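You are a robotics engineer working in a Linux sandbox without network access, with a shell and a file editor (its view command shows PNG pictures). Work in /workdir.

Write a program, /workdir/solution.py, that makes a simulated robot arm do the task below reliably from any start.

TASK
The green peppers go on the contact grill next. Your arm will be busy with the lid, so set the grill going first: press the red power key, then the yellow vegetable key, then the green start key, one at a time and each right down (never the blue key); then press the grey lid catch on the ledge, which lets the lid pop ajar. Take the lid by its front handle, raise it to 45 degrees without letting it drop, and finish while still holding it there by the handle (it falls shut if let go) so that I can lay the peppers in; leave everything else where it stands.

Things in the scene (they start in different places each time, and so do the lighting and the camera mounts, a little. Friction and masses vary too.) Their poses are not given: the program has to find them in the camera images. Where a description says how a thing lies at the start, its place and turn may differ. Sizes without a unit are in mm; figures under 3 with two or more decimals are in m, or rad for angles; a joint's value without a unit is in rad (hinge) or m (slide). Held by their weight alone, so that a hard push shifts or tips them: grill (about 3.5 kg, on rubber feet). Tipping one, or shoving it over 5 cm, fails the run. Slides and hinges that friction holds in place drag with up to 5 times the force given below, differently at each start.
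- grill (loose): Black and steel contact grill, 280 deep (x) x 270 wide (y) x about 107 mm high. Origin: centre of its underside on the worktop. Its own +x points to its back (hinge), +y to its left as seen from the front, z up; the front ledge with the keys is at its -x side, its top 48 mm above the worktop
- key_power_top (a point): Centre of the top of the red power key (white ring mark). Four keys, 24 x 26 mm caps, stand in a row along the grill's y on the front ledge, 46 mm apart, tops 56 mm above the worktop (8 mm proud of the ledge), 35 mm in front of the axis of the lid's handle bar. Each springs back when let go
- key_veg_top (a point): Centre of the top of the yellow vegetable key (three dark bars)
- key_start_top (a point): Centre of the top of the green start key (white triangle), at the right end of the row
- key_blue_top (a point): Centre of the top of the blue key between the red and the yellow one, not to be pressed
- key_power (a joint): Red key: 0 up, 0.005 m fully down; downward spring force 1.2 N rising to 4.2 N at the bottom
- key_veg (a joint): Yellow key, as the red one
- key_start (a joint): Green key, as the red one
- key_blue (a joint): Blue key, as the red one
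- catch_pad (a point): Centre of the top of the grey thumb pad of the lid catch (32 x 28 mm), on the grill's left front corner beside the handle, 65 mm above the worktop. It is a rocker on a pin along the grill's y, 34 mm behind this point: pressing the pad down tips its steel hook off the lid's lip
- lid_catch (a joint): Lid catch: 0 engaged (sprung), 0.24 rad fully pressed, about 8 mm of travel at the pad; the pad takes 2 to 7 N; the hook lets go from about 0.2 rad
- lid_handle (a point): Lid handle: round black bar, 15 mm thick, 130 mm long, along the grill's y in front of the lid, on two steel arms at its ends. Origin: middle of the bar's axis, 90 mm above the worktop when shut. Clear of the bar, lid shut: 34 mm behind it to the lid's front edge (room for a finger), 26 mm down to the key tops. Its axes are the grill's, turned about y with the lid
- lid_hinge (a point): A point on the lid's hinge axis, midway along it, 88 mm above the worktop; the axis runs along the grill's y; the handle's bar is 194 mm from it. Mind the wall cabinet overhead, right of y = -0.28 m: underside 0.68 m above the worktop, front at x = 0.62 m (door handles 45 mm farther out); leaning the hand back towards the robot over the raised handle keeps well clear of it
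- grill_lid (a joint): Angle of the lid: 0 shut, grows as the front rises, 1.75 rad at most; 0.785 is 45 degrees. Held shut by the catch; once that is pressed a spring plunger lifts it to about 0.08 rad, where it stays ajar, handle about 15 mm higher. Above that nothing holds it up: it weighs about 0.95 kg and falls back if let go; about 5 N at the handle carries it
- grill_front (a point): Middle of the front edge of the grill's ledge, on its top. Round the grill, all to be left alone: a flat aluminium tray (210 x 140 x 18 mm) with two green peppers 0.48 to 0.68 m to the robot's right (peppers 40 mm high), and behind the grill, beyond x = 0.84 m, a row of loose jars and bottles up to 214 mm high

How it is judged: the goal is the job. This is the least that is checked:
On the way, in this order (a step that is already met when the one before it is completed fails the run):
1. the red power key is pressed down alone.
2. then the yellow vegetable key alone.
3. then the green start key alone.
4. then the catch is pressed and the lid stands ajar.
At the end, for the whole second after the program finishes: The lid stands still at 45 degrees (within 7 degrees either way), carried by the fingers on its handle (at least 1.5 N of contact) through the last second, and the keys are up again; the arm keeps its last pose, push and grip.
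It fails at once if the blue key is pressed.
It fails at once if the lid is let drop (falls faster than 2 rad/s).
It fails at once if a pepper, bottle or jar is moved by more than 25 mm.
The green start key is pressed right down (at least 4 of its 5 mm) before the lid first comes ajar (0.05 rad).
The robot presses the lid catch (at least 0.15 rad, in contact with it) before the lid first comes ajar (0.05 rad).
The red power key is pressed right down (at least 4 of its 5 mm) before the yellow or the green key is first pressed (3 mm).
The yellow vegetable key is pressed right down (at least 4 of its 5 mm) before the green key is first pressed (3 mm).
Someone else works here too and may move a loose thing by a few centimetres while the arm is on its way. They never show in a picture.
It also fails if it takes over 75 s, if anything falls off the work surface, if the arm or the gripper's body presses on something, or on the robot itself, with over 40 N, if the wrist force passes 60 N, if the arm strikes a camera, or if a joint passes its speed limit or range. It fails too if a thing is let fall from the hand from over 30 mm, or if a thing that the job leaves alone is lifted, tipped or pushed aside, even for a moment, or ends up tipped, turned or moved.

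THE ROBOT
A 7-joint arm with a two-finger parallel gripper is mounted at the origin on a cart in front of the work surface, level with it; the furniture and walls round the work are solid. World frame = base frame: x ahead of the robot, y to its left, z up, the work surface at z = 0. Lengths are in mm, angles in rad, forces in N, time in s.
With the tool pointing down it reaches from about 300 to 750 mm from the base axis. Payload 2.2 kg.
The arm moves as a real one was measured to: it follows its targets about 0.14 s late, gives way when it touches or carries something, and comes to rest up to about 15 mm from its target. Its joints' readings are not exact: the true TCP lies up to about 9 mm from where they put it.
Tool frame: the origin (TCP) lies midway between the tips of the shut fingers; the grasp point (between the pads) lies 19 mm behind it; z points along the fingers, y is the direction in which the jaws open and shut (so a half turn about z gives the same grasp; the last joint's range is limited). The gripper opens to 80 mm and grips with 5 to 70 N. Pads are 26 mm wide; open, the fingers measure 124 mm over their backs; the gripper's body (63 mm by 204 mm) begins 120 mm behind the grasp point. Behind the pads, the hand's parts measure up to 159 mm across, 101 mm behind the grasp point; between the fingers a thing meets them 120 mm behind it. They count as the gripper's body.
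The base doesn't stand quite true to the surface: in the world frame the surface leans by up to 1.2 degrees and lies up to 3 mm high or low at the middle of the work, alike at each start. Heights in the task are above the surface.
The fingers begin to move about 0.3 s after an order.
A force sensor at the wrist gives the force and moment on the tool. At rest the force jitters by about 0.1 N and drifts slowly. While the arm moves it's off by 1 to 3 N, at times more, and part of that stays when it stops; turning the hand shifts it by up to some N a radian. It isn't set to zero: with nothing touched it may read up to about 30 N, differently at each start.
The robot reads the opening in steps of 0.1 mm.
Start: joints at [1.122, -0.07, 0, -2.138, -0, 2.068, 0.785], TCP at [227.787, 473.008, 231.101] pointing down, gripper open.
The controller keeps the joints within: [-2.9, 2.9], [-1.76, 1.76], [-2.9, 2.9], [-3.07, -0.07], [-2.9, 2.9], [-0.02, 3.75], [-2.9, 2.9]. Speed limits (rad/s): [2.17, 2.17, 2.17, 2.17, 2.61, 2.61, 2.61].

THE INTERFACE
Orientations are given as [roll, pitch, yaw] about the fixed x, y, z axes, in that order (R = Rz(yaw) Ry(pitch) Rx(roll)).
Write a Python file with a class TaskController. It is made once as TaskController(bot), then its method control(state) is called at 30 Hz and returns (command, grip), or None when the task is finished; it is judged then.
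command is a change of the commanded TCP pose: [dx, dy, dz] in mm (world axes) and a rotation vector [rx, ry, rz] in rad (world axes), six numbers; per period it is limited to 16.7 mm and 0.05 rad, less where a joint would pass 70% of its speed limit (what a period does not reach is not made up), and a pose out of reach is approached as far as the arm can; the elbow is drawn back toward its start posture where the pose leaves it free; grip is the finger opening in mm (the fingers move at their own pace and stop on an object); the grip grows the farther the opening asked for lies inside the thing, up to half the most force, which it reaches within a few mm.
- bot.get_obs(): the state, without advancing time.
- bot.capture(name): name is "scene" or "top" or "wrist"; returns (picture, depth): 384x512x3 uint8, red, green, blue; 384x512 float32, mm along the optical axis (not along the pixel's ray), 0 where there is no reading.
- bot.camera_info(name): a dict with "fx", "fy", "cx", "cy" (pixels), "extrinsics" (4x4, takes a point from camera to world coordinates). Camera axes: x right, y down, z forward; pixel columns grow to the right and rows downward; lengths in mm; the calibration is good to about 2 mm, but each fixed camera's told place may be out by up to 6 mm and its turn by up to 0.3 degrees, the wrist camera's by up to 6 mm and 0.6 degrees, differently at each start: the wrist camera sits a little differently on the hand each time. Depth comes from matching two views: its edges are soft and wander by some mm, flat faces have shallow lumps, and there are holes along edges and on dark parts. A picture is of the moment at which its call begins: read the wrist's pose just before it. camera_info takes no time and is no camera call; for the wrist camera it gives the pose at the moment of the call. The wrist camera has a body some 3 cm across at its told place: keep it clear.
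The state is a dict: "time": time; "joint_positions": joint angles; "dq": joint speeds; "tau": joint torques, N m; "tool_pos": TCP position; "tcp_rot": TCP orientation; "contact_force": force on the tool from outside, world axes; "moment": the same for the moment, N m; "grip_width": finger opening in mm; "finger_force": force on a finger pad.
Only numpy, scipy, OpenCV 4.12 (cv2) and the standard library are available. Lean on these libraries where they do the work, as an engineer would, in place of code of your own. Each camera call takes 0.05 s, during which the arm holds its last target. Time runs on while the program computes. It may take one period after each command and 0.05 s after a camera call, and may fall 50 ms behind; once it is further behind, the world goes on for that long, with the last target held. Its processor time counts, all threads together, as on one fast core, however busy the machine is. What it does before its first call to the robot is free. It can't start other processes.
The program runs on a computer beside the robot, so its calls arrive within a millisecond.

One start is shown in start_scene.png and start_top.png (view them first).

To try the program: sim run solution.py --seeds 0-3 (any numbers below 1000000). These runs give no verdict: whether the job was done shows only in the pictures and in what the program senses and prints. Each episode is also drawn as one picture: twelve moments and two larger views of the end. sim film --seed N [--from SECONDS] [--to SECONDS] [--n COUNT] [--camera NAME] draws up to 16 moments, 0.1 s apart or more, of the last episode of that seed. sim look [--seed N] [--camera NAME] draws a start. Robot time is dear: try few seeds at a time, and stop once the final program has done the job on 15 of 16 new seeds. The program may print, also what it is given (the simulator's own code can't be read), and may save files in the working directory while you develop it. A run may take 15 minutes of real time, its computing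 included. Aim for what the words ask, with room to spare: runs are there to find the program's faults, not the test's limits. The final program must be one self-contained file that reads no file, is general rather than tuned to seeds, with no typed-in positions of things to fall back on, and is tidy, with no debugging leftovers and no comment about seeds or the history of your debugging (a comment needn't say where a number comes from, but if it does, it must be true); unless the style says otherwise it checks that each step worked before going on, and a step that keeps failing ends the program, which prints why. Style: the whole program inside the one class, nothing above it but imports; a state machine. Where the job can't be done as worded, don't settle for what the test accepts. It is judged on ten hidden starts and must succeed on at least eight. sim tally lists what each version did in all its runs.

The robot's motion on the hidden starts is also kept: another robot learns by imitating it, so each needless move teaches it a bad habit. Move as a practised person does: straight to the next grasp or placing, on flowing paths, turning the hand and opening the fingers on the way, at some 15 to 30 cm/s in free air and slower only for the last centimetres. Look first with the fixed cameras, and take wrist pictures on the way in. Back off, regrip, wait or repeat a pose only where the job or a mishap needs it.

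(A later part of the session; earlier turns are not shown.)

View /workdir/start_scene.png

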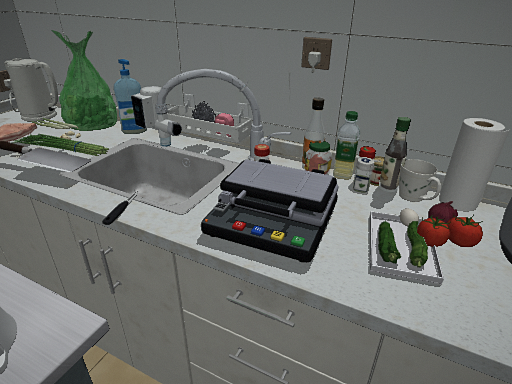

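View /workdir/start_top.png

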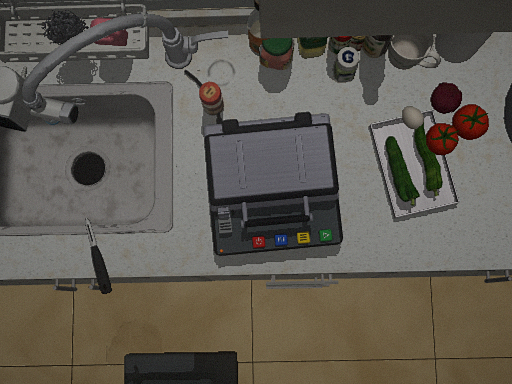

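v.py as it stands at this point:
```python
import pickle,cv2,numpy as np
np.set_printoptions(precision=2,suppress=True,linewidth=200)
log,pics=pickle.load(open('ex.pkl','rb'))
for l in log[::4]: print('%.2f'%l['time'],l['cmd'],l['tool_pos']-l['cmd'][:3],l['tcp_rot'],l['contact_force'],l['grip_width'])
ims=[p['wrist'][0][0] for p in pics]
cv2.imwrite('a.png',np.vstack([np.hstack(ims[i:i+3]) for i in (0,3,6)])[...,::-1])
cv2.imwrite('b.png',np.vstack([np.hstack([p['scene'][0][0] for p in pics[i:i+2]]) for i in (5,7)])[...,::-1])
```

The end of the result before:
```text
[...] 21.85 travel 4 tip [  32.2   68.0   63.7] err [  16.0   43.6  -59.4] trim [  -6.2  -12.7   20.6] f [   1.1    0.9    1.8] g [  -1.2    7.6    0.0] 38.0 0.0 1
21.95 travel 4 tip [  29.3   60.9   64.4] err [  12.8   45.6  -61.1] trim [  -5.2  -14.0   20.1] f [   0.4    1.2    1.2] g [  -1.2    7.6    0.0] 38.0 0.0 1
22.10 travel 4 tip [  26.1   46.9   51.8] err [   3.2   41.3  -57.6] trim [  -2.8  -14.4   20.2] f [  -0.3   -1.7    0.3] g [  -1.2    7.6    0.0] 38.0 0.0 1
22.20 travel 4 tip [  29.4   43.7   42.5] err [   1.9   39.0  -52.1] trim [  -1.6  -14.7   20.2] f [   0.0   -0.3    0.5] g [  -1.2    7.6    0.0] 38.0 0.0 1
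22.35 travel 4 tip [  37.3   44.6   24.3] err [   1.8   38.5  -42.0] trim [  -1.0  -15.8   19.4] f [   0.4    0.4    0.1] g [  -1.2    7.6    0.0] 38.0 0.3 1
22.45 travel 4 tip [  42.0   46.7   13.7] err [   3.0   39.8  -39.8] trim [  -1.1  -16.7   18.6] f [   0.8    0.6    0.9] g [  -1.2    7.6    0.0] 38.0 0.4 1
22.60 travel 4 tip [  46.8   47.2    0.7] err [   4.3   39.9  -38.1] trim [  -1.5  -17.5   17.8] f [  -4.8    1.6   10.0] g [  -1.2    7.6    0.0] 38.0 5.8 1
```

```bash
cd /workdir; cat > j.py <<'E'
import pickle,sys,numpy as np
from scipy.spatial.transform import Rotation as R
np.set_printoptions(precision=2,suppress=True,linewidth=220,formatter={'float':lambda x:'%6.2f'%x})
L=pickle.load(open(f'logs/{sys.argv[1]}.pkl','rb'))[0]
def jac(q):
    a=[0,0,0,82.5,-82.5,0,88];dd=[333,0,316,0,384,0,0];al=np.pi/2*np.array([0,-1,1,1,-1,1,1]);T=np.eye(4);o=[];z=[]
    for i in range(7):
        A=np.eye(4);A[:3,:3]=R.from_euler('XZ',[al[i],q[i]]).as_matrix();A[:3,3]=[a[i],-dd[i]*np.sin(al[i]),dd[i]*np.cos(al[i])];T=T@A;o.append(T[:3,3]);z.append(T[:3,2])
    o=np.array(o);z=np.array(z);p=o[-1]+312.3*z[-1]
    return np.vstack([np.cross(z,p-o).T,z.T]),p
for a,b in zip(L,L[1:]):
    if float(sys.argv[2])<b['time']<float(sys.argv[3]):
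        J,p=jac(b['joint_positions']); d=b['sent']-a['sent']
        dq=np.linalg.pinv(J)@np.r_[d,0,0,0]*30/np.array([2.17]*4+[2.61]*3)
        print('%.3f'%b['time'],d,dq,'q',b['joint_positions'],b['tool_pos']-b['sent'],b['tcp_rot'])
E
python3 j.py 0 14.9 16.7; python3 j.py 0 2.2 3.5
```

```text
14.933 [  0.00   0.00   0.00] [  0.00  -0.00  -0.00   0.00  -0.00  -0.00   0.00] q [  1.66  -0.27  -2.06  -2.65  -0.04   3.13  -1.30] [ -8.49  22.53  17.75] [  2.72  -0.02   1.67]
14.967 [  0.00   0.00   9.26] [ -1.26   0.22   1.32  -0.03   0.15  -0.30  -0.06] q [  1.66  -0.26  -2.06  -2.65  -0.04   3.13  -1.30] [ -8.47  22.51   8.57] [  2.72  -0.02   1.67]
15.000 [ -0.11   0.01   3.97] [ -0.56   0.10   0.58  -0.02   0.07  -0.13  -0.03] q [  1.66  -0.26  -2.06  -2.65  -0.04   3.13  -1.30] [ -8.38  22.49   4.83] [  2.72  -0.01   1.68]
15.033 [ -0.07   0.02   3.03] [ -0.43   0.07   0.45  -0.01   0.05  -0.10  -0.02] q [  1.66  -0.26  -2.06  -2.65  -0.04   3.13  -1.30] [ -8.31  22.58   2.22] [  2.72  -0.01   1.68]
15.067 [ -0.14   0.02   3.77] [ -0.54   0.09   0.57  -0.02   0.07  -0.12  -0.03] q [  1.66  -0.25  -2.06  -2.65  -0.04   3.13  -1.30] [ -8.25  22.78  -1.03] [  2.72  -0.01   1.68]
15.100 [ -0.20  -0.03   4.61] [ -0.68   0.11   0.70  -0.02   0.08  -0.15  -0.04] q [  1.65  -0.25  -2.05  -2.65  -0.04   3.13  -1.30] [ -8.21  23.01  -4.94] [  2.72  -0.01   1.68]
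15.133 [ -0.30  -0.13   5.46] [ -0.82   0.13   0.85  -0.03   0.10  -0.18  -0.05] q [  1.64  -0.25  -2.04  -2.65  -0.03   3.12  -1.30] [ -7.88  23.34  -9.31] [  2.72  -0.01   1.68]
15.167 [ -0.46  -0.27   6.31] [ -0.97   0.14   1.00  -0.03   0.12  -0.20  -0.06] q [  1.62  -0.25  -2.02  -2.65  -0.03   3.12  -1.30] [ -6.98  23.84 -13.83] [  2.72  -0.01   1.67]
15.200 [ -0.64  -0.47   6.81] [ -1.07   0.15   1.10  -0.04   0.12  -0.22  -0.07] q [  1.60  -0.25  -1.99  -2.65  -0.03   3.11  -1.30] [ -5.69  24.81 -18.23] [  2.72  -0.02   1.67]
15.233 [ -0.81  -0.72   6.93] [ -1.13   0.14   1.14  -0.04   0.12  -0.23  -0.07] q [  1.56  -0.25  -1.96  -2.65  -0.02   3.11  -1.31] [ -4.24  26.45 -22.29] [  2.72  -0.02   1.67]
15.267 [ -2.54  -3.02  15.51] [ -2.66   0.27   2.63  -0.08   0.23  -0.52  -0.18] q [  1.53  -0.25  -1.92  -2.65  -0.02   3.10  -1.31] [ -1.03  30.53 -34.46] [  2.72  -0.02   1.67]
15.350 [ -2.02  -2.88  11.03] [ -1.97   0.12   1.90  -0.04   0.09  -0.38  -0.09] q [  1.42  -0.25  -1.81  -2.65  -0.01   3.08  -1.31] [  2.38  34.84 -36.23] [  2.71  -0.03   1.67]
15.383 [ -1.57  -2.90   7.57] [ -1.38   0.06   1.30  -0.02   0.03  -0.27  -0.06] q [  1.39  -0.25  -1.78  -2.65  -0.01   3.07  -1.31] [  4.16  37.41 -40.53] [  2.71  -0.03   1.67]
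15.417 [ -1.61  -3.70   7.38] [ -1.36   0.03   1.25  -0.00  -0.00  -0.28  -0.06] q [  1.35  -0.25  -1.74  -2.65  -0.01   3.06  -1.31] [  5.73  40.64 -44.80] [  2.71  -0.03   1.67]
15.450 [ -1.53  -4.34   6.79] [ -1.25  -0.01   1.11   0.02  -0.03  -0.27  -0.05] q [  1.31  -0.25  -1.70  -2.65  -0.01   3.05  -1.31] [  7.06  44.45 -48.43] [  2.71  -0.03   1.67]
15.483 [ -1.66  -9.37   8.85] [ -1.53  -0.08   1.25   0.10  -0.11  -0.39  -0.11] q [  1.27  -0.25  -1.66  -2.65  -0.01   3.04  -1.31] [  8.34  53.15 -54.02] [  2.71  -0.04   1.67]
15.517 [ -1.51  -9.21  10.85] [ -1.79  -0.09   1.51   0.12  -0.15  -0.46  -0.06] q [  1.23  -0.25  -1.62  -2.65  -0.01   3.03  -1.31] [  9.25  61.40 -61.52] [  2.71  -0.04   1.67]
15.600 [ -0.60  -5.47   3.75] [ -0.55  -0.08   0.38   0.08  -0.10  -0.19  -0.04] q [  1.12  -0.25  -1.53  -2.65  -0.01   3.00  -1.31] [  7.26  62.17 -57.42] [  2.71  -0.04   1.67]
15.633 [ -0.28  -5.51   2.89] [ -0.35  -0.08   0.18   0.10  -0.09  -0.16  -0.06] q [  1.08  -0.25  -1.49  -2.65  -0.01   2.99  -1.31] [  6.31  64.91 -57.74] [  2.71  -0.04   1.66]
15.667 [  0.06  -5.62   2.06] [ -0.15  -0.07  -0.00   0.11  -0.06  -0.13  -0.08] q [  1.05  -0.25  -1.46  -2.65  -0.01   2.98  -1.32] [  4.85  67.35 -57.42] [  2.71  -0.03   1.66]
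15.700 [  0.38  -5.71   1.22] [  0.03  -0.06  -0.18   0.13  -0.02  -0.10  -0.11] q [  1.01  -0.25  -1.44  -2.65  -0.02   2.97  -1.32] [  3.06  69.31 -56.35] [  2.71  -0.03   1.66]
15.733 [  1.26 -10.71  -0.43] [  0.54  -0.05  -0.80   0.25   0.08  -0.10  -0.31] q [  0.99  -0.25  -1.42  -2.64  -0.02   2.96  -1.32] [  0.53  75.57 -53.71] [  2.72  -0.03   1.66]
15.767 [  2.45 -10.08  -2.68] [  1.01   0.02  -1.20   0.28   0.21  -0.02  -0.39] q [  0.96  -0.25  -1.40  -2.64  -0.02   2.94  -1.33] [ -2.98  80.49 -48.94] [  2.72  -0.03   1.66]
15.850 [  1.57  -5.17  -3.00] [  0.79   0.05  -0.87   0.15   0.18   0.04  -0.26] q [  0.93  -0.25  -1.40  -2.62  -0.02   2.92  -1.35] [ -5.95  70.20 -41.76] [  2.72  -0.02   1.66]
15.883 [  1.79  -4.47  -3.95] [  0.92   0.08  -0.97   0.14   0.22   0.08  -0.27] q [  0.93  -0.25  -1.41  -2.61  -0.02   2.91  -1.36] [ -7.88  68.77 -36.59] [  2.72  -0.02   1.66]
15.917 [  2.07  -3.82  -4.95] [  1.07   0.09  -1.10   0.14   0.24   0.12  -0.27] q [  0.94  -0.25  -1.42  -2.60  -0.02   2.91  -1.37] [-10.05  66.74 -30.87] [  2.72  -0.01   1.66]
15.950 [  2.26  -2.94  -5.50] [  1.14   0.10  -1.15   0.12   0.24   0.14  -0.25] q [  0.95  -0.25  -1.44  -2.60  -0.02   2.91  -1.38] [-12.35  63.81 -25.21] [  2.72  -0.01   1.66]
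15.983 [  3.64  -3.12  -9.32] [  1.86   0.14  -1.84   0.16   0.33   0.26  -0.33] q [  0.97  -0.25  -1.47  -2.59  -0.02   2.91  -1.39] [-15.94  61.28 -16.44] [  2.72  -0.01   1.66]
16.017 [  3.61  -2.49  -8.94] [  1.80   0.10  -1.78   0.15   0.25   0.25  -0.25] q [  1.00  -0.25  -1.51  -2.58  -0.02   2.91  -1.40] [-19.53  58.71  -8.85] [  2.72  -0.00   1.65]
16.100 [  2.32  -0.83  -4.72] [  0.99  -0.00  -0.98   0.09   0.03   0.13  -0.04] q [  1.08  -0.25  -1.61  -2.56  -0.02   2.91  -1.42] [-21.61  51.34  -9.94] [  2.73  -0.00   1.66]
16.133 [  2.18  -0.69  -4.41] [  0.91  -0.02  -0.90   0.08  -0.01   0.12  -0.01] q [  1.12  -0.25  -1.64  -2.56  -0.02   2.91  -1.42] [-23.29  50.68  -7.89] [  2.73  -0.00   1.66]
16.167 [  1.96  -0.57  -4.04] [  0.82  -0.04  -0.81   0.07  -0.04   0.11   0.02] q [  1.15  -0.25  -1.68  -2.56  -0.02   2.91  -1.42] [-24.33  50.42  -6.17] [  2.73  -0.00   1.66]
16.200 [  1.71  -0.50  -3.66] [  0.71  -0.05  -0.72   0.07  -0.07   0.10   0.04] q [  1.19  -0.26  -1.71  -2.55  -0.02   2.91  -1.42] [-24.71  50.38  -4.93] [  2.73  -0.01   1.66]
16.233 [  2.02  -0.42  -4.70] [  0.86  -0.08  -0.87   0.07  -0.11   0.13   0.07] q [  1.23  -0.26  -1.75  -2.55  -0.02   2.92  -1.42] [-25.02  50.47  -2.77] [  2.73  -0.01   1.65]
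16.267 [  1.64  -1.03  -4.70] [  0.80  -0.11  -0.83   0.08  -0.14   0.12   0.07] q [  1.27  -0.26  -1.79  -2.54  -0.02   2.93  -1.42] [-24.80  51.41  -0.78] [  2.73  -0.01   1.66]
16.350 [  0.37  -0.34  -1.42] [  0.20  -0.04  -0.22   0.02  -0.05   0.04   0.03] q [  1.37  -0.27  -1.89  -2.53  -0.03   2.95  -1.42] [-20.62  52.38  -6.69] [  2.73  -0.00   1.66]
16.383 [  0.26  -0.28  -1.29] [  0.17  -0.04  -0.18   0.01  -0.05   0.03   0.02] q [  1.41  -0.28  -1.92  -2.53  -0.03   2.95  -1.42] [-19.40  53.35  -8.24] [  2.73  -0.00   1.67]
16.417 [  0.03  -0.23  -0.80] [  0.09  -0.02  -0.10   0.01  -0.03   0.02   0.01] q [  1.44  -0.28  -1.95  -2.53  -0.04   2.96  -1.42] [-18.12  54.10 -10.19] [  2.73  -0.00   1.67]
16.450 [ -0.14  -0.19  -0.38] [  0.02  -0.01  -0.03  -0.00  -0.01   0.01  -0.00] q [  1.46  -0.29  -1.98  -2.52  -0.05   2.96  -1.42] [-16.93  54.71 -12.43] [  2.73  -0.00   1.67]
16.483 [ -0.18  -0.13  -0.22] [  0.00  -0.01  -0.01  -0.00  -0.00   0.01  -0.00] q [  1.48  -0.29  -2.00  -2.52  -0.05   2.97  -1.42] [-15.94  55.23 -14.64] [  2.73  -0.00   1.67]
16.517 [ -0.34  -0.07  -0.09] [ -0.02   0.00   0.02  -0.01   0.00   0.00  -0.01] q [  1.50  -0.30  -2.02  -2.52  -0.06   2.97  -1.41] [-15.02  55.62 -16.71] [  2.73  -0.01   1.68]
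16.600 [ -0.17   0.01   0.15] [ -0.03   0.01   0.03  -0.01   0.01  -0.00  -0.01] q [  1.52  -0.31  -2.05  -2.51  -0.07   2.98  -1.41] [-14.28  55.99 -20.90] [  2.73  -0.01   1.68]
16.633 [ -0.14   0.03   0.20] [ -0.03   0.01   0.03  -0.01   0.01  -0.00  -0.01] q [  1.53  -0.32  -2.05  -2.51  -0.07   2.98  -1.41] [-14.13  55.89 -22.15] [  2.73  -0.01   1.68]
16.667 [ -0.11   0.06   0.22] [ -0.03   0.01   0.03  -0.01   0.01  -0.00  -0.01] q [  1.53  -0.32  -2.05  -2.51  -0.08   2.98  -1.41] [-14.11  55.64 -23.13] [  2.73  -0.01   1.68]
2.217 [  3.57  -9.16  -1.06] [ -0.06   0.14  -0.31   0.12  -0.05   0.08  -0.26] q [  0.51  -0.70  -0.57  -2.83  -0.58   2.48  -0.36] [-15.39  47.29   3.13] [  2.81  -0.02   1.56]
2.250 [  3.58  -9.19  -1.12] [ -0.05   0.15  -0.32   0.13  -0.04   0.09  -0.26] q [  0.50  -0.70  -0.60  -2.83  -0.59   2.49  -0.39] [-16.28  48.12   3.86] [  2.80  -0.02   1.56]
2.283 [  3.62  -9.28  -1.19] [ -0.03   0.17  -0.33   0.14  -0.04   0.09  -0.27] q [  0.49  -0.70  -0.62  -2.83  -0.59   2.51  -0.43] [-17.45  49.19   4.55] [  2.80  -0.02   1.57]
2.317 [  3.69  -9.43  -1.25] [ -0.01   0.18  -0.34   0.16  -0.03   0.09  -0.27] q [  0.49  -0.70  -0.64  -2.83  -0.59   2.52  -0.46] [-18.87  50.55   5.19] [  2.79  -0.03   1.58]
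2.350 [  3.72  -9.53  -1.31] [  0.00   0.19  -0.35   0.17  -0.02   0.09  -0.28] q [  0.48  -0.70  -0.67  -2.83  -0.60   2.53  -0.49] [-20.40  52.10   5.80] [  2.78  -0.03   1.59]
2.383 [  3.76  -9.67  -1.38] [  0.02   0.20  -0.37   0.18  -0.01   0.09  -0.28] q [  0.47  -0.70  -0.69  -2.83  -0.60   2.55  -0.52] [-21.93  53.81   6.43] [  2.77  -0.03   1.60]
2.417 [  3.77  -9.83  -1.47] [  0.04   0.21  -0.38   0.19  -0.00   0.09  -0.29] q [  0.47  -0.70  -0.71  -2.82  -0.60   2.56  -0.56] [-23.29  55.48   7.15] [  2.76  -0.04   1.61]
2.450 [  3.70  -9.89  -1.57] [  0.06   0.21  -0.39   0.20   0.01   0.09  -0.29] q [  0.46  -0.69  -0.74  -2.82  -0.60   2.58  -0.59] [-24.36  56.91   7.95] [  2.76  -0.04   1.61]
2.483 [  3.60  -9.94  -1.70] [  0.08   0.21  -0.40   0.20   0.02   0.09  -0.29] q [  0.46  -0.68  -0.76  -2.81  -0.60   2.59  -0.63] [-25.09  58.04   8.83] [  2.75  -0.04   1.62]
2.517 [  3.45  -9.98  -1.86] [  0.10   0.21  -0.41   0.20   0.02   0.09  -0.30] q [  0.46  -0.67  -0.79  -2.80  -0.60   2.61  -0.66] [-25.51  58.81   9.78] [  2.74  -0.04   1.63]
2.550 [  4.30 -15.10  -3.10] [  0.15   0.29  -0.62   0.29   0.04   0.13  -0.45] q [  0.46  -0.66  -0.81  -2.79  -0.59   2.62  -0.69] [-26.79  64.24  11.80] [  2.73  -0.04   1.63]
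2.583 [  4.55 -14.78  -4.09] [  0.21   0.34  -0.66   0.29   0.05   0.17  -0.45] q [  0.46  -0.65  -0.84  -2.78  -0.59   2.63  -0.73] [-28.46  68.94  14.60] [  2.73  -0.03   1.64]
2.667 [  3.82 -14.73  -4.95] [  0.29   0.34  -0.71   0.29   0.09   0.18  -0.46] q [  0.47  -0.61  -0.91  -2.75  -0.56   2.67  -0.82] [-25.64  57.30  15.21] [  2.72  -0.03   1.65]
2.700 [  2.04  -9.69  -4.57] [  0.22   0.25  -0.51   0.16   0.06   0.16  -0.31] q [  0.48  -0.60  -0.93  -2.74  -0.55   2.68  -0.85] [-25.54  57.10  17.79] [  2.72  -0.03   1.65]
2.733 [  1.76  -8.45  -5.18] [  0.23   0.25  -0.50   0.13   0.06   0.19  -0.28] q [  0.49  -0.58  -0.96  -2.73  -0.54   2.69  -0.88] [-25.06  56.29  20.78] [  2.72  -0.03   1.65]
2.767 [  1.58  -7.36  -5.79] [  0.26   0.26  -0.50   0.11   0.07   0.21  -0.26] q [  0.50  -0.57  -0.99  -2.72  -0.52   2.70  -0.91] [-24.24  54.84  24.02] [  2.71  -0.03   1.65]
2.800 [  1.69 -10.06 -11.42] [  0.46   0.44  -0.83   0.09   0.11   0.42  -0.39] q [  0.52  -0.55  -1.02  -2.70  -0.51   2.71  -0.95] [-23.47  56.44  32.40] [  2.71  -0.03   1.65]
2.833 [  1.69  -8.27 -13.59] [  0.56   0.50  -0.90   0.04   0.13   0.50  -0.37] q [  0.54  -0.54  -1.06  -2.69  -0.49   2.72  -0.98] [-22.73  56.59  42.33] [  2.71  -0.03   1.65]
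2.917 [  0.69  -3.79  -8.93] [  0.44   0.28  -0.61   0.00   0.11   0.32  -0.22] q [  0.61  -0.50  -1.16  -2.66  -0.44   2.75  -1.06] [-18.42  42.08  39.78] [  2.71  -0.04   1.66]
2.950 [  0.43  -2.53  -7.96] [  0.41   0.24  -0.53  -0.02   0.09   0.29  -0.17] q [  0.63  -0.48  -1.19  -2.65  -0.43   2.76  -1.08] [-17.48  38.91  43.15] [  2.71  -0.04   1.66]
2.983 [  0.27  -1.99  -7.69] [  0.41   0.22  -0.52  -0.03   0.09   0.28  -0.16] q [  0.66  -0.47  -1.23  -2.65  -0.42   2.78  -1.10] [-16.32  36.34  46.17] [  2.71  -0.04   1.66]
3.017 [  0.12  -1.64  -7.41] [  0.42   0.20  -0.52  -0.03   0.09   0.27  -0.15] q [  0.69  -0.46  -1.26  -2.64  -0.41   2.79  -1.11] [-15.01  34.41  48.52] [  2.71  -0.04   1.66]
3.050 [  0.00  -1.72 -11.32] [  0.68   0.28  -0.81  -0.06   0.13   0.41  -0.21] q [  0.72  -0.45  -1.30  -2.64  -0.40   2.81  -1.13] [-13.70  33.37  54.22] [  2.71  -0.04   1.66]
3.083 [ -1.06  -2.37 -12.07] [  0.72   0.25  -0.89  -0.08   0.11   0.42  -0.23] q [  0.76  -0.44  -1.35  -2.63  -0.39   2.83  -1.14] [-11.53  33.66  60.12] [  2.71  -0.04   1.66]
3.167 [ -0.91  -0.22  -5.28] [  0.33   0.08  -0.40  -0.06   0.03   0.19  -0.07] q [  0.86  -0.41  -1.45  -2.63  -0.37   2.87  -1.17] [ -9.04  31.08  49.28] [  2.71  -0.04   1.66]
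3.200 [ -0.93  -0.16  -4.72] [  0.31   0.06  -0.37  -0.06   0.02   0.17  -0.06] q [  0.90  -0.40  -1.49  -2.63  -0.36   2.88  -1.18] [ -7.79  30.88  48.55] [  2.71  -0.04   1.66]
3.233 [ -0.94  -0.12  -4.15] [  0.28   0.05  -0.33  -0.05   0.01   0.15  -0.05] q [  0.93  -0.40  -1.52  -2.63  -0.36   2.90  -1.19] [ -6.47  30.74  47.72] [  2.72  -0.04   1.66]
3.267 [ -0.94  -0.08  -3.63] [  0.24   0.04  -0.29  -0.05   0.00   0.13  -0.04] q [  0.96  -0.39  -1.56  -2.63  -0.35   2.91  -1.19] [ -5.20  30.55  46.63] [  2.72  -0.04   1.66]
3.300 [ -0.92  -0.04  -4.73] [  0.36   0.04  -0.41  -0.05   0.01   0.17  -0.05] q [  0.99  -0.39  -1.59  -2.63  -0.35   2.93  -1.20] [ -4.04  30.24  46.86] [  2.72  -0.04   1.66]
3.333 [ -2.05   0.25  -4.08] [  0.20   0.02  -0.27  -0.09  -0.02   0.15  -0.04] q [  1.03  -0.38  -1.63  -2.63  -0.34   2.94  -1.21] [ -1.87  29.56  46.68] [  2.72  -0.04   1.66]
3.417 [  2.47   6.48  14.42] [ -1.32   0.06   1.63  -0.05   0.08  -0.40   0.22] q [  1.10  -0.38  -1.70  -2.63  -0.33   2.97  -1.22] [ -4.41  21.86  22.73] [  2.72  -0.04   1.66]
3.450 [ -0.15   3.09  11.16] [ -1.21   0.02   1.35  -0.07   0.04  -0.33   0.10] q [  1.12  -0.37  -1.72  -2.63  -0.33   2.97  -1.22] [ -4.36  18.45   8.60] [  2.72  -0.04   1.66]
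3.483 [ -1.04  -0.06   3.47] [ -0.46  -0.01   0.46  -0.04   0.00  -0.11   0.00] q [  1.13  -0.37  -1.74  -2.63  -0.33   2.98  -1.23] [ -3.32  18.47   2.98] [  2.72  -0.04   1.66]
```

```bash
cd /workdir; cat > ik.py <<'E'
import pickle,sys,numpy as np
from scipy.spatial.transform import Rotation as R
np.set_printoptions(precision=2,suppress=True,linewidth=220,formatter={'float':lambda x:'%6.2f'%x})
a_=[0,0,0,82.5,-82.5,0,88];d_=[333,0,316,0,384,0,0];al=np.pi/2*np.array([0,-1,1,1,-1,1,1])
def jac(q):
    T=np.eye(4);o=[];z=[]
    for i in range(7):
        c,s,ca,sa=np.cos(q[i]),np.sin(q[i]),np.cos(al[i]),np.sin(al[i])
        T=T@np.array([[c,-s,0,a_[i]],[s*ca,c*ca,-sa,-d_[i]*sa],[s*sa,c*sa,ca,d_[i]*ca],[0,0,0,1]]);o.append(T[:3,3]);z.append(T[:3,2])
    o=np.array(o);z=np.array(z);p=o[-1]+312.3*z[-1]
    return np.vstack([np.cross(z,p-o).T/1000,z.T]),p,T[:3,:3]@R.from_euler('z',-np.pi/4).as_matrix()
q0=np.array([1.122,-0.07,0,-2.138,0,2.068,0.785]); lim=np.array([2.17]*4+[2.61]*3)
def stepik(q,p,M,k,W=1):
    q=q.copy()
    for it in range(3):
        J,pp,MM=jac(q); e=np.r_[(p-pp)/1000,R.from_matrix(M@MM.T).as_rotvec()]; Ji=np.linalg.pinv(J)
        q+=Ji@e+(it==0)*k*(np.eye(7)-Ji@J)@((q0-q)*W)
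    return q
if __name__=='__main__':
    log=pickle.load(open('ex.pkl','rb'))[0]; L=pickle.load(open('logs/0.pkl','rb'))[0]
    for name,l in(('ex',log),('0',L)):
        Q=np.array([x['joint_positions'] for x in l])
        for i in range(0,min(len(l),420),30): print(name,'%.1f'%l[i]['time'],Q[i])
        for k in(0,.003,.01,.02,.05,.1):
            q=q0;o=[]
            for x in l[:420]:
                q=stepik(q,x['tool_pos'],R.from_euler('xyz',x['tcp_rot']).as_matrix(),k);o.append(q)
            print(k,np.abs(np.array(o)-Q[:420]).mean(0),q)
E
python3 ik.py
```

```text
ex 0.0 [  1.12  -0.07  -0.00  -2.14   0.00   2.07   0.78]
ex 1.1 [  1.04  -0.29  -0.12  -2.41  -0.04   2.09   0.53]
ex 2.1 [  0.51  -0.64  -0.56  -2.73  -0.37   2.12  -0.37]
ex 3.2 [  0.31  -0.17  -0.86  -2.41  -0.16   2.29  -1.22]
ex 4.3 [  0.06  -0.10  -0.62  -2.39  -0.08   2.31  -1.28]
ex 5.3 [ -0.12   0.05  -0.43  -2.43   0.01   2.46  -1.34]
ex 6.5 [ -0.34   0.14  -0.35  -2.29   0.06   2.44  -1.52]
ex 7.5 [ -0.44   0.17  -0.24  -2.26   0.06   2.43  -1.52]
ex 8.6 [ -0.37  -0.07  -0.06  -2.37   0.01   2.30  -1.23]
0 [  0.85   0.28   0.83   0.02   0.35   0.07   0.25] [  0.99  -0.35  -1.38  -2.35  -0.43   2.23  -0.91]
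0.003 [  0.84   0.31   0.83   0.02   0.39   0.08   0.28] [  1.04  -0.47  -1.42  -2.34  -0.56   2.18  -0.81]
0.01 [  0.84   0.36   0.81   0.03   0.44   0.11   0.32] [  1.08  -0.59  -1.44  -2.33  -0.68   2.12  -0.73]
0.02 [  0.83   0.39   0.80   0.03   0.48   0.13   0.34] [  1.09  -0.61  -1.44  -2.32  -0.71   2.10  -0.71]
0.05 [  0.83   0.41   0.79   0.03   0.50   0.14   0.35] [  1.08  -0.57  -1.44  -2.33  -0.66   2.13  -0.74]
0.1 [  0.83   0.42   0.79   0.03   0.51   0.15   0.36] [  1.06  -0.52  -1.43  -2.33  -0.61   2.16  -0.78]
0 0.0 [  1.12  -0.07  -0.00  -2.14  -0.00   2.07   0.79]
0 1.1 [  0.96  -0.43  -0.16  -2.53  -0.18   2.13   0.45]
0 2.2 [  0.50  -0.70  -0.60  -2.83  -0.59   2.49  -0.39]
0 3.5 [  1.12  -0.37  -1.72  -2.63  -0.33   2.97  -1.22]
0 4.7 [  0.61  -0.41  -1.22  -2.67  -0.21   2.83  -1.32]
0 6.0 [  1.21  -0.33  -1.79  -2.63  -0.06   3.01  -1.45]
0 7.0 [  1.41  -0.33  -1.99  -2.63  -0.05   3.08  -1.47]
0 8.2 [  1.39  -0.39  -2.09  -2.44  -0.11   2.91  -1.55]
0 9.2 [  1.39  -0.44  -2.10  -2.43  -0.20   2.92  -1.50]
0 10.4 [  1.38  -0.52  -2.14  -2.30  -0.30   2.83  -1.48]
0 11.4 [  1.37  -0.57  -2.15  -2.30  -0.40   2.85  -1.43]
0 12.7 [  0.88  -0.35  -1.41  -2.72  -0.22   2.98  -1.28]
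0 13.9 [  1.36  -0.27  -1.77  -2.65  -0.05   3.05  -1.29]
0 14.9 [  1.65  -0.27  -2.05  -2.65  -0.04   3.13  -1.30]
0 [  0.10   0.16   0.08   0.04   0.50   0.08   0.37] [  1.03  -0.49  -1.62  -2.54  -0.70   2.82  -0.91]
0.003 [  0.13   0.22   0.10   0.06   0.61   0.12   0.44] [  1.03  -0.64  -1.63  -2.51  -0.95   2.71  -0.74]
0.01 [  0.15   0.29   0.11   0.07   0.71   0.18   0.50] [  1.02  -0.75  -1.62  -2.49  -1.08   2.63  -0.66]
0.02 [  0.16   0.31   0.12   0.07   0.74   0.20   0.52] [  1.02  -0.75  -1.62  -2.49  -1.08   2.63  -0.66]
0.05 [  0.16   0.33   0.13   0.08   0.77   0.21   0.54] [  1.02  -0.73  -1.62  -2.49  -1.06   2.64  -0.67]
0.1 [  0.17   0.34   0.13   0.08   0.78   0.22   0.54] [  1.03  -0.70  -1.62  -2.50  -1.02   2.67  -0.70]
```

```bash
cd /workdir; cat > ik2.py <<'E'
from ik import *
log=pickle.load(open('ex.pkl','rb'))[0]; L=pickle.load(open('logs/0.pkl','rb'))[0]
for name,l in(('ex',log),('0',L)):
    Q=np.array([x['joint_positions'] for x in l])[:420]
    # null-space velocity against candidate projections
    A=[];b=[]
    for i in range(len(Q)-3):
        J=jac(Q[i+1])[0]; n=np.linalg.svd(J)[2][-1]; b.append(n@(Q[i+3]-Q[i])/3); A.append(n*(q0-Q[i]))
    A=np.array(A);b=np.array(b); w=np.linalg.lstsq(A,b,rcond=None)[0]; print(w*100,np.std(b),np.std(b-A@w))
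    for W in([0,0,1,0,0,0,0],[0,0,1,0,1,0,0],[0,1,1,1,1,1,0]):
      for k in(.005,.01,.02,.033,.05):
        q=q0;o=[]
        for x in l[:420]:
            q=stepik(q,x['tool_pos'],R.from_euler('xyz',x['tcp_rot']).as_matrix(),k,np.array(W));o.append(q)
        print(name,W,k,np.abs(np.array(o)-Q).mean(0),q)
E
python3 ik2.py
```

```text
[ -0.00 -12.95   2.24  16.96  16.88  27.25   0.31] 0.008242110725661412 0.001832025483014961
ex [0, 0, 1, 0, 0, 0, 0] 0.005 [  0.84   0.23   0.84   0.01   0.30   0.05   0.21] [  0.99  -0.36  -1.38  -2.35  -0.43   2.23  -0.90]
ex [0, 0, 1, 0, 0, 0, 0] 0.01 [  0.37   0.05   0.37   0.00   0.09   0.01   0.07] [  0.14  -0.08  -0.56  -2.37  -0.04   2.30  -1.19]
ex [0, 0, 1, 0, 0, 0, 0] 0.02 [  0.12   0.01   0.11   0.00   0.03   0.00   0.02] [ -0.27  -0.07  -0.16  -2.37   0.01   2.30  -1.22]
ex [0, 0, 1, 0, 0, 0, 0] 0.033 [  0.06   0.00   0.06   0.00   0.01   0.00   0.01] [ -0.42  -0.07   0.00  -2.37   0.02   2.30  -1.23]
ex [0, 0, 1, 0, 0, 0, 0] 0.05 [  0.17   0.01   0.17   0.00   0.03   0.00   0.02] [ -0.46  -0.07   0.04  -2.37   0.02   2.30  -1.24]
ex [0, 0, 1, 0, 1, 0, 0] 0.005 [  0.50   0.08   0.50   0.01   0.15   0.02   0.11] [  0.45  -0.10  -0.87  -2.37  -0.08   2.30  -1.16]
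ex [0, 0, 1, 0, 1, 0, 0] 0.01 [  0.30   0.03   0.30   0.00   0.07   0.01   0.05] [  0.05  -0.07  -0.47  -2.37  -0.02   2.30  -1.20]
ex [0, 0, 1, 0, 1, 0, 0] 0.02 [  0.06   0.00   0.06   0.00   0.01   0.00   0.01] [ -0.30  -0.07  -0.12  -2.37   0.01   2.30  -1.23]
ex [0, 0, 1, 0, 1, 0, 0] 0.033 [  0.10   0.01   0.10   0.00   0.02   0.00   0.02] [ -0.44  -0.07   0.01  -2.37   0.02   2.30  -1.24]
ex [0, 0, 1, 0, 1, 0, 0] 0.05 [  0.20   0.01   0.20   0.00   0.04   0.00   0.03] [ -0.47  -0.07   0.04  -2.37   0.02   2.30  -1.24]
ex [0, 1, 1, 1, 1, 1, 0] 0.005 [  0.48   0.07   0.47   0.00   0.13   0.02   0.10] [  0.41  -0.10  -0.83  -2.37  -0.08   2.30  -1.16]
ex [0, 1, 1, 1, 1, 1, 0] 0.01 [  0.28   0.03   0.28   0.00   0.06   0.01   0.04] [  0.02  -0.07  -0.44  -2.37  -0.02   2.30  -1.20]
ex [0, 1, 1, 1, 1, 1, 0] 0.02 [  0.04   0.00   0.04   0.00   0.01   0.00   0.00] [ -0.32  -0.07  -0.11  -2.37   0.01   2.30  -1.23]
ex [0, 1, 1, 1, 1, 1, 0] 0.033 [  0.12   0.01   0.12   0.00   0.02   0.00   0.02] [ -0.44  -0.07   0.02  -2.37   0.02   2.30  -1.24]
ex [0, 1, 1, 1, 1, 1, 0] 0.05 [  0.21   0.01   0.21   0.00   0.04   0.00   0.03] [ -0.47  -0.07   0.04  -2.37   0.02   2.30  -1.24]
[ -0.07   2.52   1.17 -13.20  -0.33   1.77   0.01] 0.0050017155138563875 0.0031572909660285784
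0 [0, 0, 1, 0, 0, 0, 0] 0.005 [  0.10   0.15   0.08   0.04   0.48   0.07   0.35] [  1.03  -0.54  -1.62  -2.53  -0.78   2.79  -0.85]
0 [0, 0, 1, 0, 0, 0, 0] 0.01 [  0.08   0.13   0.07   0.03   0.42   0.06   0.31] [  1.03  -0.55  -1.62  -2.52  -0.81   2.78  -0.83]
0 [0, 0, 1, 0, 0, 0, 0] 0.02 [  0.06   0.09   0.05   0.02   0.30   0.04   0.22] [  1.03  -0.59  -1.63  -2.52  -0.87   2.75  -0.79]
0 [0, 0, 1, 0, 0, 0, 0] 0.033 [  0.09   0.23   0.07   0.04   0.47   0.16   0.32] [  1.03  -1.23  -1.55  -2.45  -1.44   2.22  -0.51]
0 [0, 0, 1, 0, 0, 0, 0] 0.05 [  1.17   0.36   1.27   0.05   0.80   0.11   0.58] [ -0.36  -0.02  -0.06  -2.54   0.68   2.82  -1.91]
0 [0, 0, 1, 0, 1, 0, 0] 0.005 [  0.04   0.05   0.04   0.01   0.19   0.02   0.14] [  1.01  -0.30  -1.54  -2.58  -0.19   2.90  -1.28]
0 [0, 0, 1, 0, 1, 0, 0] 0.01 [  0.01   0.01   0.01   0.00   0.05   0.00   0.04] [  1.00  -0.26  -1.51  -2.58  -0.04   2.91  -1.39]
0 [0, 0, 1, 0, 1, 0, 0] 0.02 [  0.02   0.02   0.02   0.00   0.07   0.00   0.05] [  0.99  -0.24  -1.50  -2.58   0.03   2.91  -1.44]
0 [0, 0, 1, 0, 1, 0, 0] 0.033 [  0.04   0.04   0.04   0.01   0.15   0.01   0.11] [  0.99  -0.22  -1.48  -2.58   0.08   2.90  -1.47]
0 [0, 0, 1, 0, 1, 0, 0] 0.05 [  1.31   0.37   1.41   0.05   0.80   0.10   0.59] [ -0.47  -0.02   0.04  -2.54   0.69   2.82  -1.91]
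0 [0, 1, 1, 1, 1, 1, 0] 0.005 [  0.04   0.05   0.04   0.01   0.20   0.02   0.15] [  1.01  -0.30  -1.54  -2.58  -0.19   2.90  -1.28]
0 [0, 1, 1, 1, 1, 1, 0] 0.01 [  0.01   0.01   0.01   0.00   0.05   0.00   0.04] [  1.00  -0.25  -1.51  -2.58  -0.02   2.91  -1.40]
0 [0, 1, 1, 1, 1, 1, 0] 0.02 [  0.02   0.02   0.01   0.00   0.08   0.00   0.06] [  0.99  -0.23  -1.49  -2.58   0.06   2.91  -1.46]
0 [0, 1, 1, 1, 1, 1, 0] 0.033 [  1.15   0.37   1.25   0.05   0.81   0.11   0.59] [ -0.45  -0.02   0.02  -2.54   0.68   2.82  -1.91]
0 [0, 1, 1, 1, 1, 1, 0] 0.05 [  1.28   0.37   1.38   0.05   0.82   0.10   0.60] [ -0.42  -0.02  -0.00  -2.54   0.68   2.82  -1.91]
```

```bash
cd /workdir; cat > ik3.py <<'E'
from ik import *
from scipy.interpolate import BSpline
from multiprocessing import Pool
W=np.array([0,1,1,1,1,1,0]);k=.014
def rot(yaw,lean): return (R.from_euler('ZY',[yaw,-lean])*R.from_euler('xyz',[np.pi,0,np.pi/2])).as_matrix()
def run(a):
    (gx,gy,yaw),lean,lg,lf,bulge,late=a; lean,lg,lf=np.radians([lean,lg,lf])
    G=lambda p:np.array([gx,gy,54])+R.from_euler('z',yaw).apply(p)
    s=np.array([228,473,231.]); e=G([0,42,10])
    ang=np.arctan2([s[1],e[1]],[s[0],e[0]])
    mid=[np.r_[bulge*np.cos(x),bulge*np.sin(x),215] for x in (ang[0]*.62+ang[1]*.38,)] if bulge else []
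    C=np.array([s]+mid+[G([0+(20 if bulge else 0),190,140]),G([0,47,130]),G([0,42,60]),e])
    sp=BSpline(np.r_[[0]*3,np.linspace(0,1,len(C)-2),[1]*3],C,3)(np.linspace(0,1,300))
    r=np.r_[0,np.cumsum(np.linalg.norm(np.diff(sp,axis=0),axis=1))]
    segs=[];n=int(r[-1]/9); T=[]
    for i in range(n+1):
        u=i/n; p=np.array([np.interp(u*r[-1],r,x) for x in sp.T]); sm=lambda x:np.clip(x,0,1)**2*(3-2*np.clip(x,0,1))
        T.append((0,p,rot(-.449+(yaw+.449)*sm(u/.8),lean*sm((u-late)/(1-late)))))
    cur=e;cl=lean
    def go(tag,p,l,v=6):
        nonlocal cur,cl
        p=G(p);n=int(np.linalg.norm(p-cur)/v)+1
        for i in range(1,n+1): T.append((tag,cur+(p-cur)*i/n,rot(yaw,cl+(l-cl)*i/n)))
        cur=p;cl=l
    for y0,y1 in((42,-50),(-50,-96)):
        go(1,[0,y0,-5],lean,.8);go(1,[0,y0,30],lean,4);go(1,[0,y1,30],lean);go(1,[0,y1,10],lean,4)
    go(1,[0,-96,-5],lean,.8);go(2,[0,-96,35],lean,4);go(2,[0,100,35],lean);go(2,[39,108,30],lean);go(2,[39,108,0],lean,1)
    go(3,[30,108,85],lean);go(3,[30,0,85],lg);go(3,[42,0,30],lg,4);go(3,[42,0,30.5],lg,.03)
    go(4,[60,0,100],(lg+lf)/2,3.5);go(4,[97,0,150],lf,3.5)
    q=q0;m=np.zeros(5)
    for tag,p,M in T:
        qn=stepik(q,p,M,k,W); m[tag]=max(m[tag],(abs(qn-q)*30/lim).max()); q=qn
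    return m,q
poses=[(485,-259,.09),(425,-258,-.23),(437,-291,.31),(466,-285,.47),(412,-303,0),(430,-291,-.17),(400,-250,.1),(400,-250,.45),(510,-320,.5),(500,-320,-.25)]
if __name__=='__main__':
  with Pool(4) as P:
    for cfg in[(24,24,12,0,0),(24,24,12,520,.5),(24,24,12,580,.6),(16,16,10,0,.6),(16,16,10,520,.6),(16,16,10,580,.6),(10,10,10,0,.6),(10,10,10,520,.6),(0,0,10,0,.6),(0,0,10,520,.6)]:
        o=P.map(run,[(p,)+cfg for p in poses]); m=np.array([x[0] for x in o]); print(cfg,m.max(0),np.median(m,0),'q3',np.array([x[1][2] for x in o]))
E
OMP_NUM_THREADS=1 python3 ik3.py
```

```text
(24, 24, 12, 0, 0) [  2.76   1.46   2.44   2.78   0.91] [  1.06   0.47   0.51   1.03   0.39] q3 [ -1.91  -0.50  -1.74  -1.80  -1.10  -1.18  -0.54  -0.60  -1.92  -0.15]
(24, 24, 12, 520, 0.5) [  3.11   1.50   2.81  12.76   0.78] [  1.25   0.53   0.52   1.08   0.35] q3 [ -1.92  -0.48  -1.74  -1.80  -0.78  -0.47  -0.50  -0.53  -1.92  -0.12]
(24, 24, 12, 580, 0.6) [  3.28   1.53   2.98   3.00   0.78] [  1.17   0.52   0.46   0.88   0.38] q3 [ -0.13  -0.47  -1.74  -1.80  -0.76  -0.86  -0.49  -0.52   0.00  -0.11]
(16, 16, 10, 0, 0.6) [  2.74   1.03   0.96   3.59   0.30] [  1.22   0.51   0.38   0.54   0.21] q3 [ -0.10  -0.16  -0.73  -1.78  -0.66  -0.15  -0.42  -0.47  -1.87  -0.07]
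(16, 16, 10, 520, 0.6) [  2.70   1.06   0.48   1.22   0.26] [  1.27   0.70   0.26   0.27   0.19] q3 [ -0.08  -0.13  -0.71  -0.06  -0.14  -0.12  -0.16  -0.45  -0.00  -0.06]
(16, 16, 10, 580, 0.6) [  2.68   1.78   0.48   0.70   0.26] [  1.11   0.56   0.26   0.27   0.19] q3 [ -0.07  -0.13  -0.09  -0.05  -0.13  -0.11  -0.15  -0.45   0.00  -0.06]
(10, 10, 10, 0, 0.6) [  2.30   1.05   0.49   2.05   0.18] [  0.97   0.44   0.26   0.25   0.15] q3 [ -0.07  -0.12  -0.72  -1.74  -0.13  -0.11  -0.15  -0.46  -0.01  -0.06]
(10, 10, 10, 520, 0.6) [  1.11   0.58   0.36   0.29   0.17] [  0.75   0.35   0.26   0.23   0.13] q3 [ -0.06  -0.10  -0.08  -0.05  -0.10  -0.09  -0.12  -0.12   0.00  -0.05]
(0, 0, 10, 0, 0.6) [  0.76   0.48   0.38   0.29   0.10] [  0.61   0.24   0.26   0.20   0.09] q3 [ -0.06  -0.10  -0.09  -0.07  -0.10  -0.09  -0.13  -0.14  -0.02  -0.04]
(0, 0, 10, 520, 0.6) [  0.56   0.36   0.38   0.29   0.10] [  0.41   0.21   0.26   0.20   0.09] q3 [ -0.05  -0.09  -0.07  -0.05  -0.08  -0.08  -0.11  -0.11  -0.00  -0.03]
```

```bash
cd /workdir; cat > v.py <<'E'
import pickle,cv2,numpy as np,sys
L,P,*_=pickle.load(open(f'logs/{sys.argv[1]}.pkl','rb'))
ims=[]
for p in P:
    if p[1]==sys.argv[2] and float(sys.argv[3])<=p[0]<=float(sys.argv[4]):
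        im=p[2][...,::-1].copy(); cv2.putText(im,'%.2f'%p[0],(5,25),0,.8,(0,255,255),2); ims.append(im)
ims=ims[:9]
while len(ims)%3: ims.append(ims[0]*0)
cv2.imwrite('a.png',np.vstack([np.hstack(ims[i:i+3]) for i in range(0,len(ims),3)]))
E
python3 v.py 0 wrist 1 5
```

View /workdir/a.png

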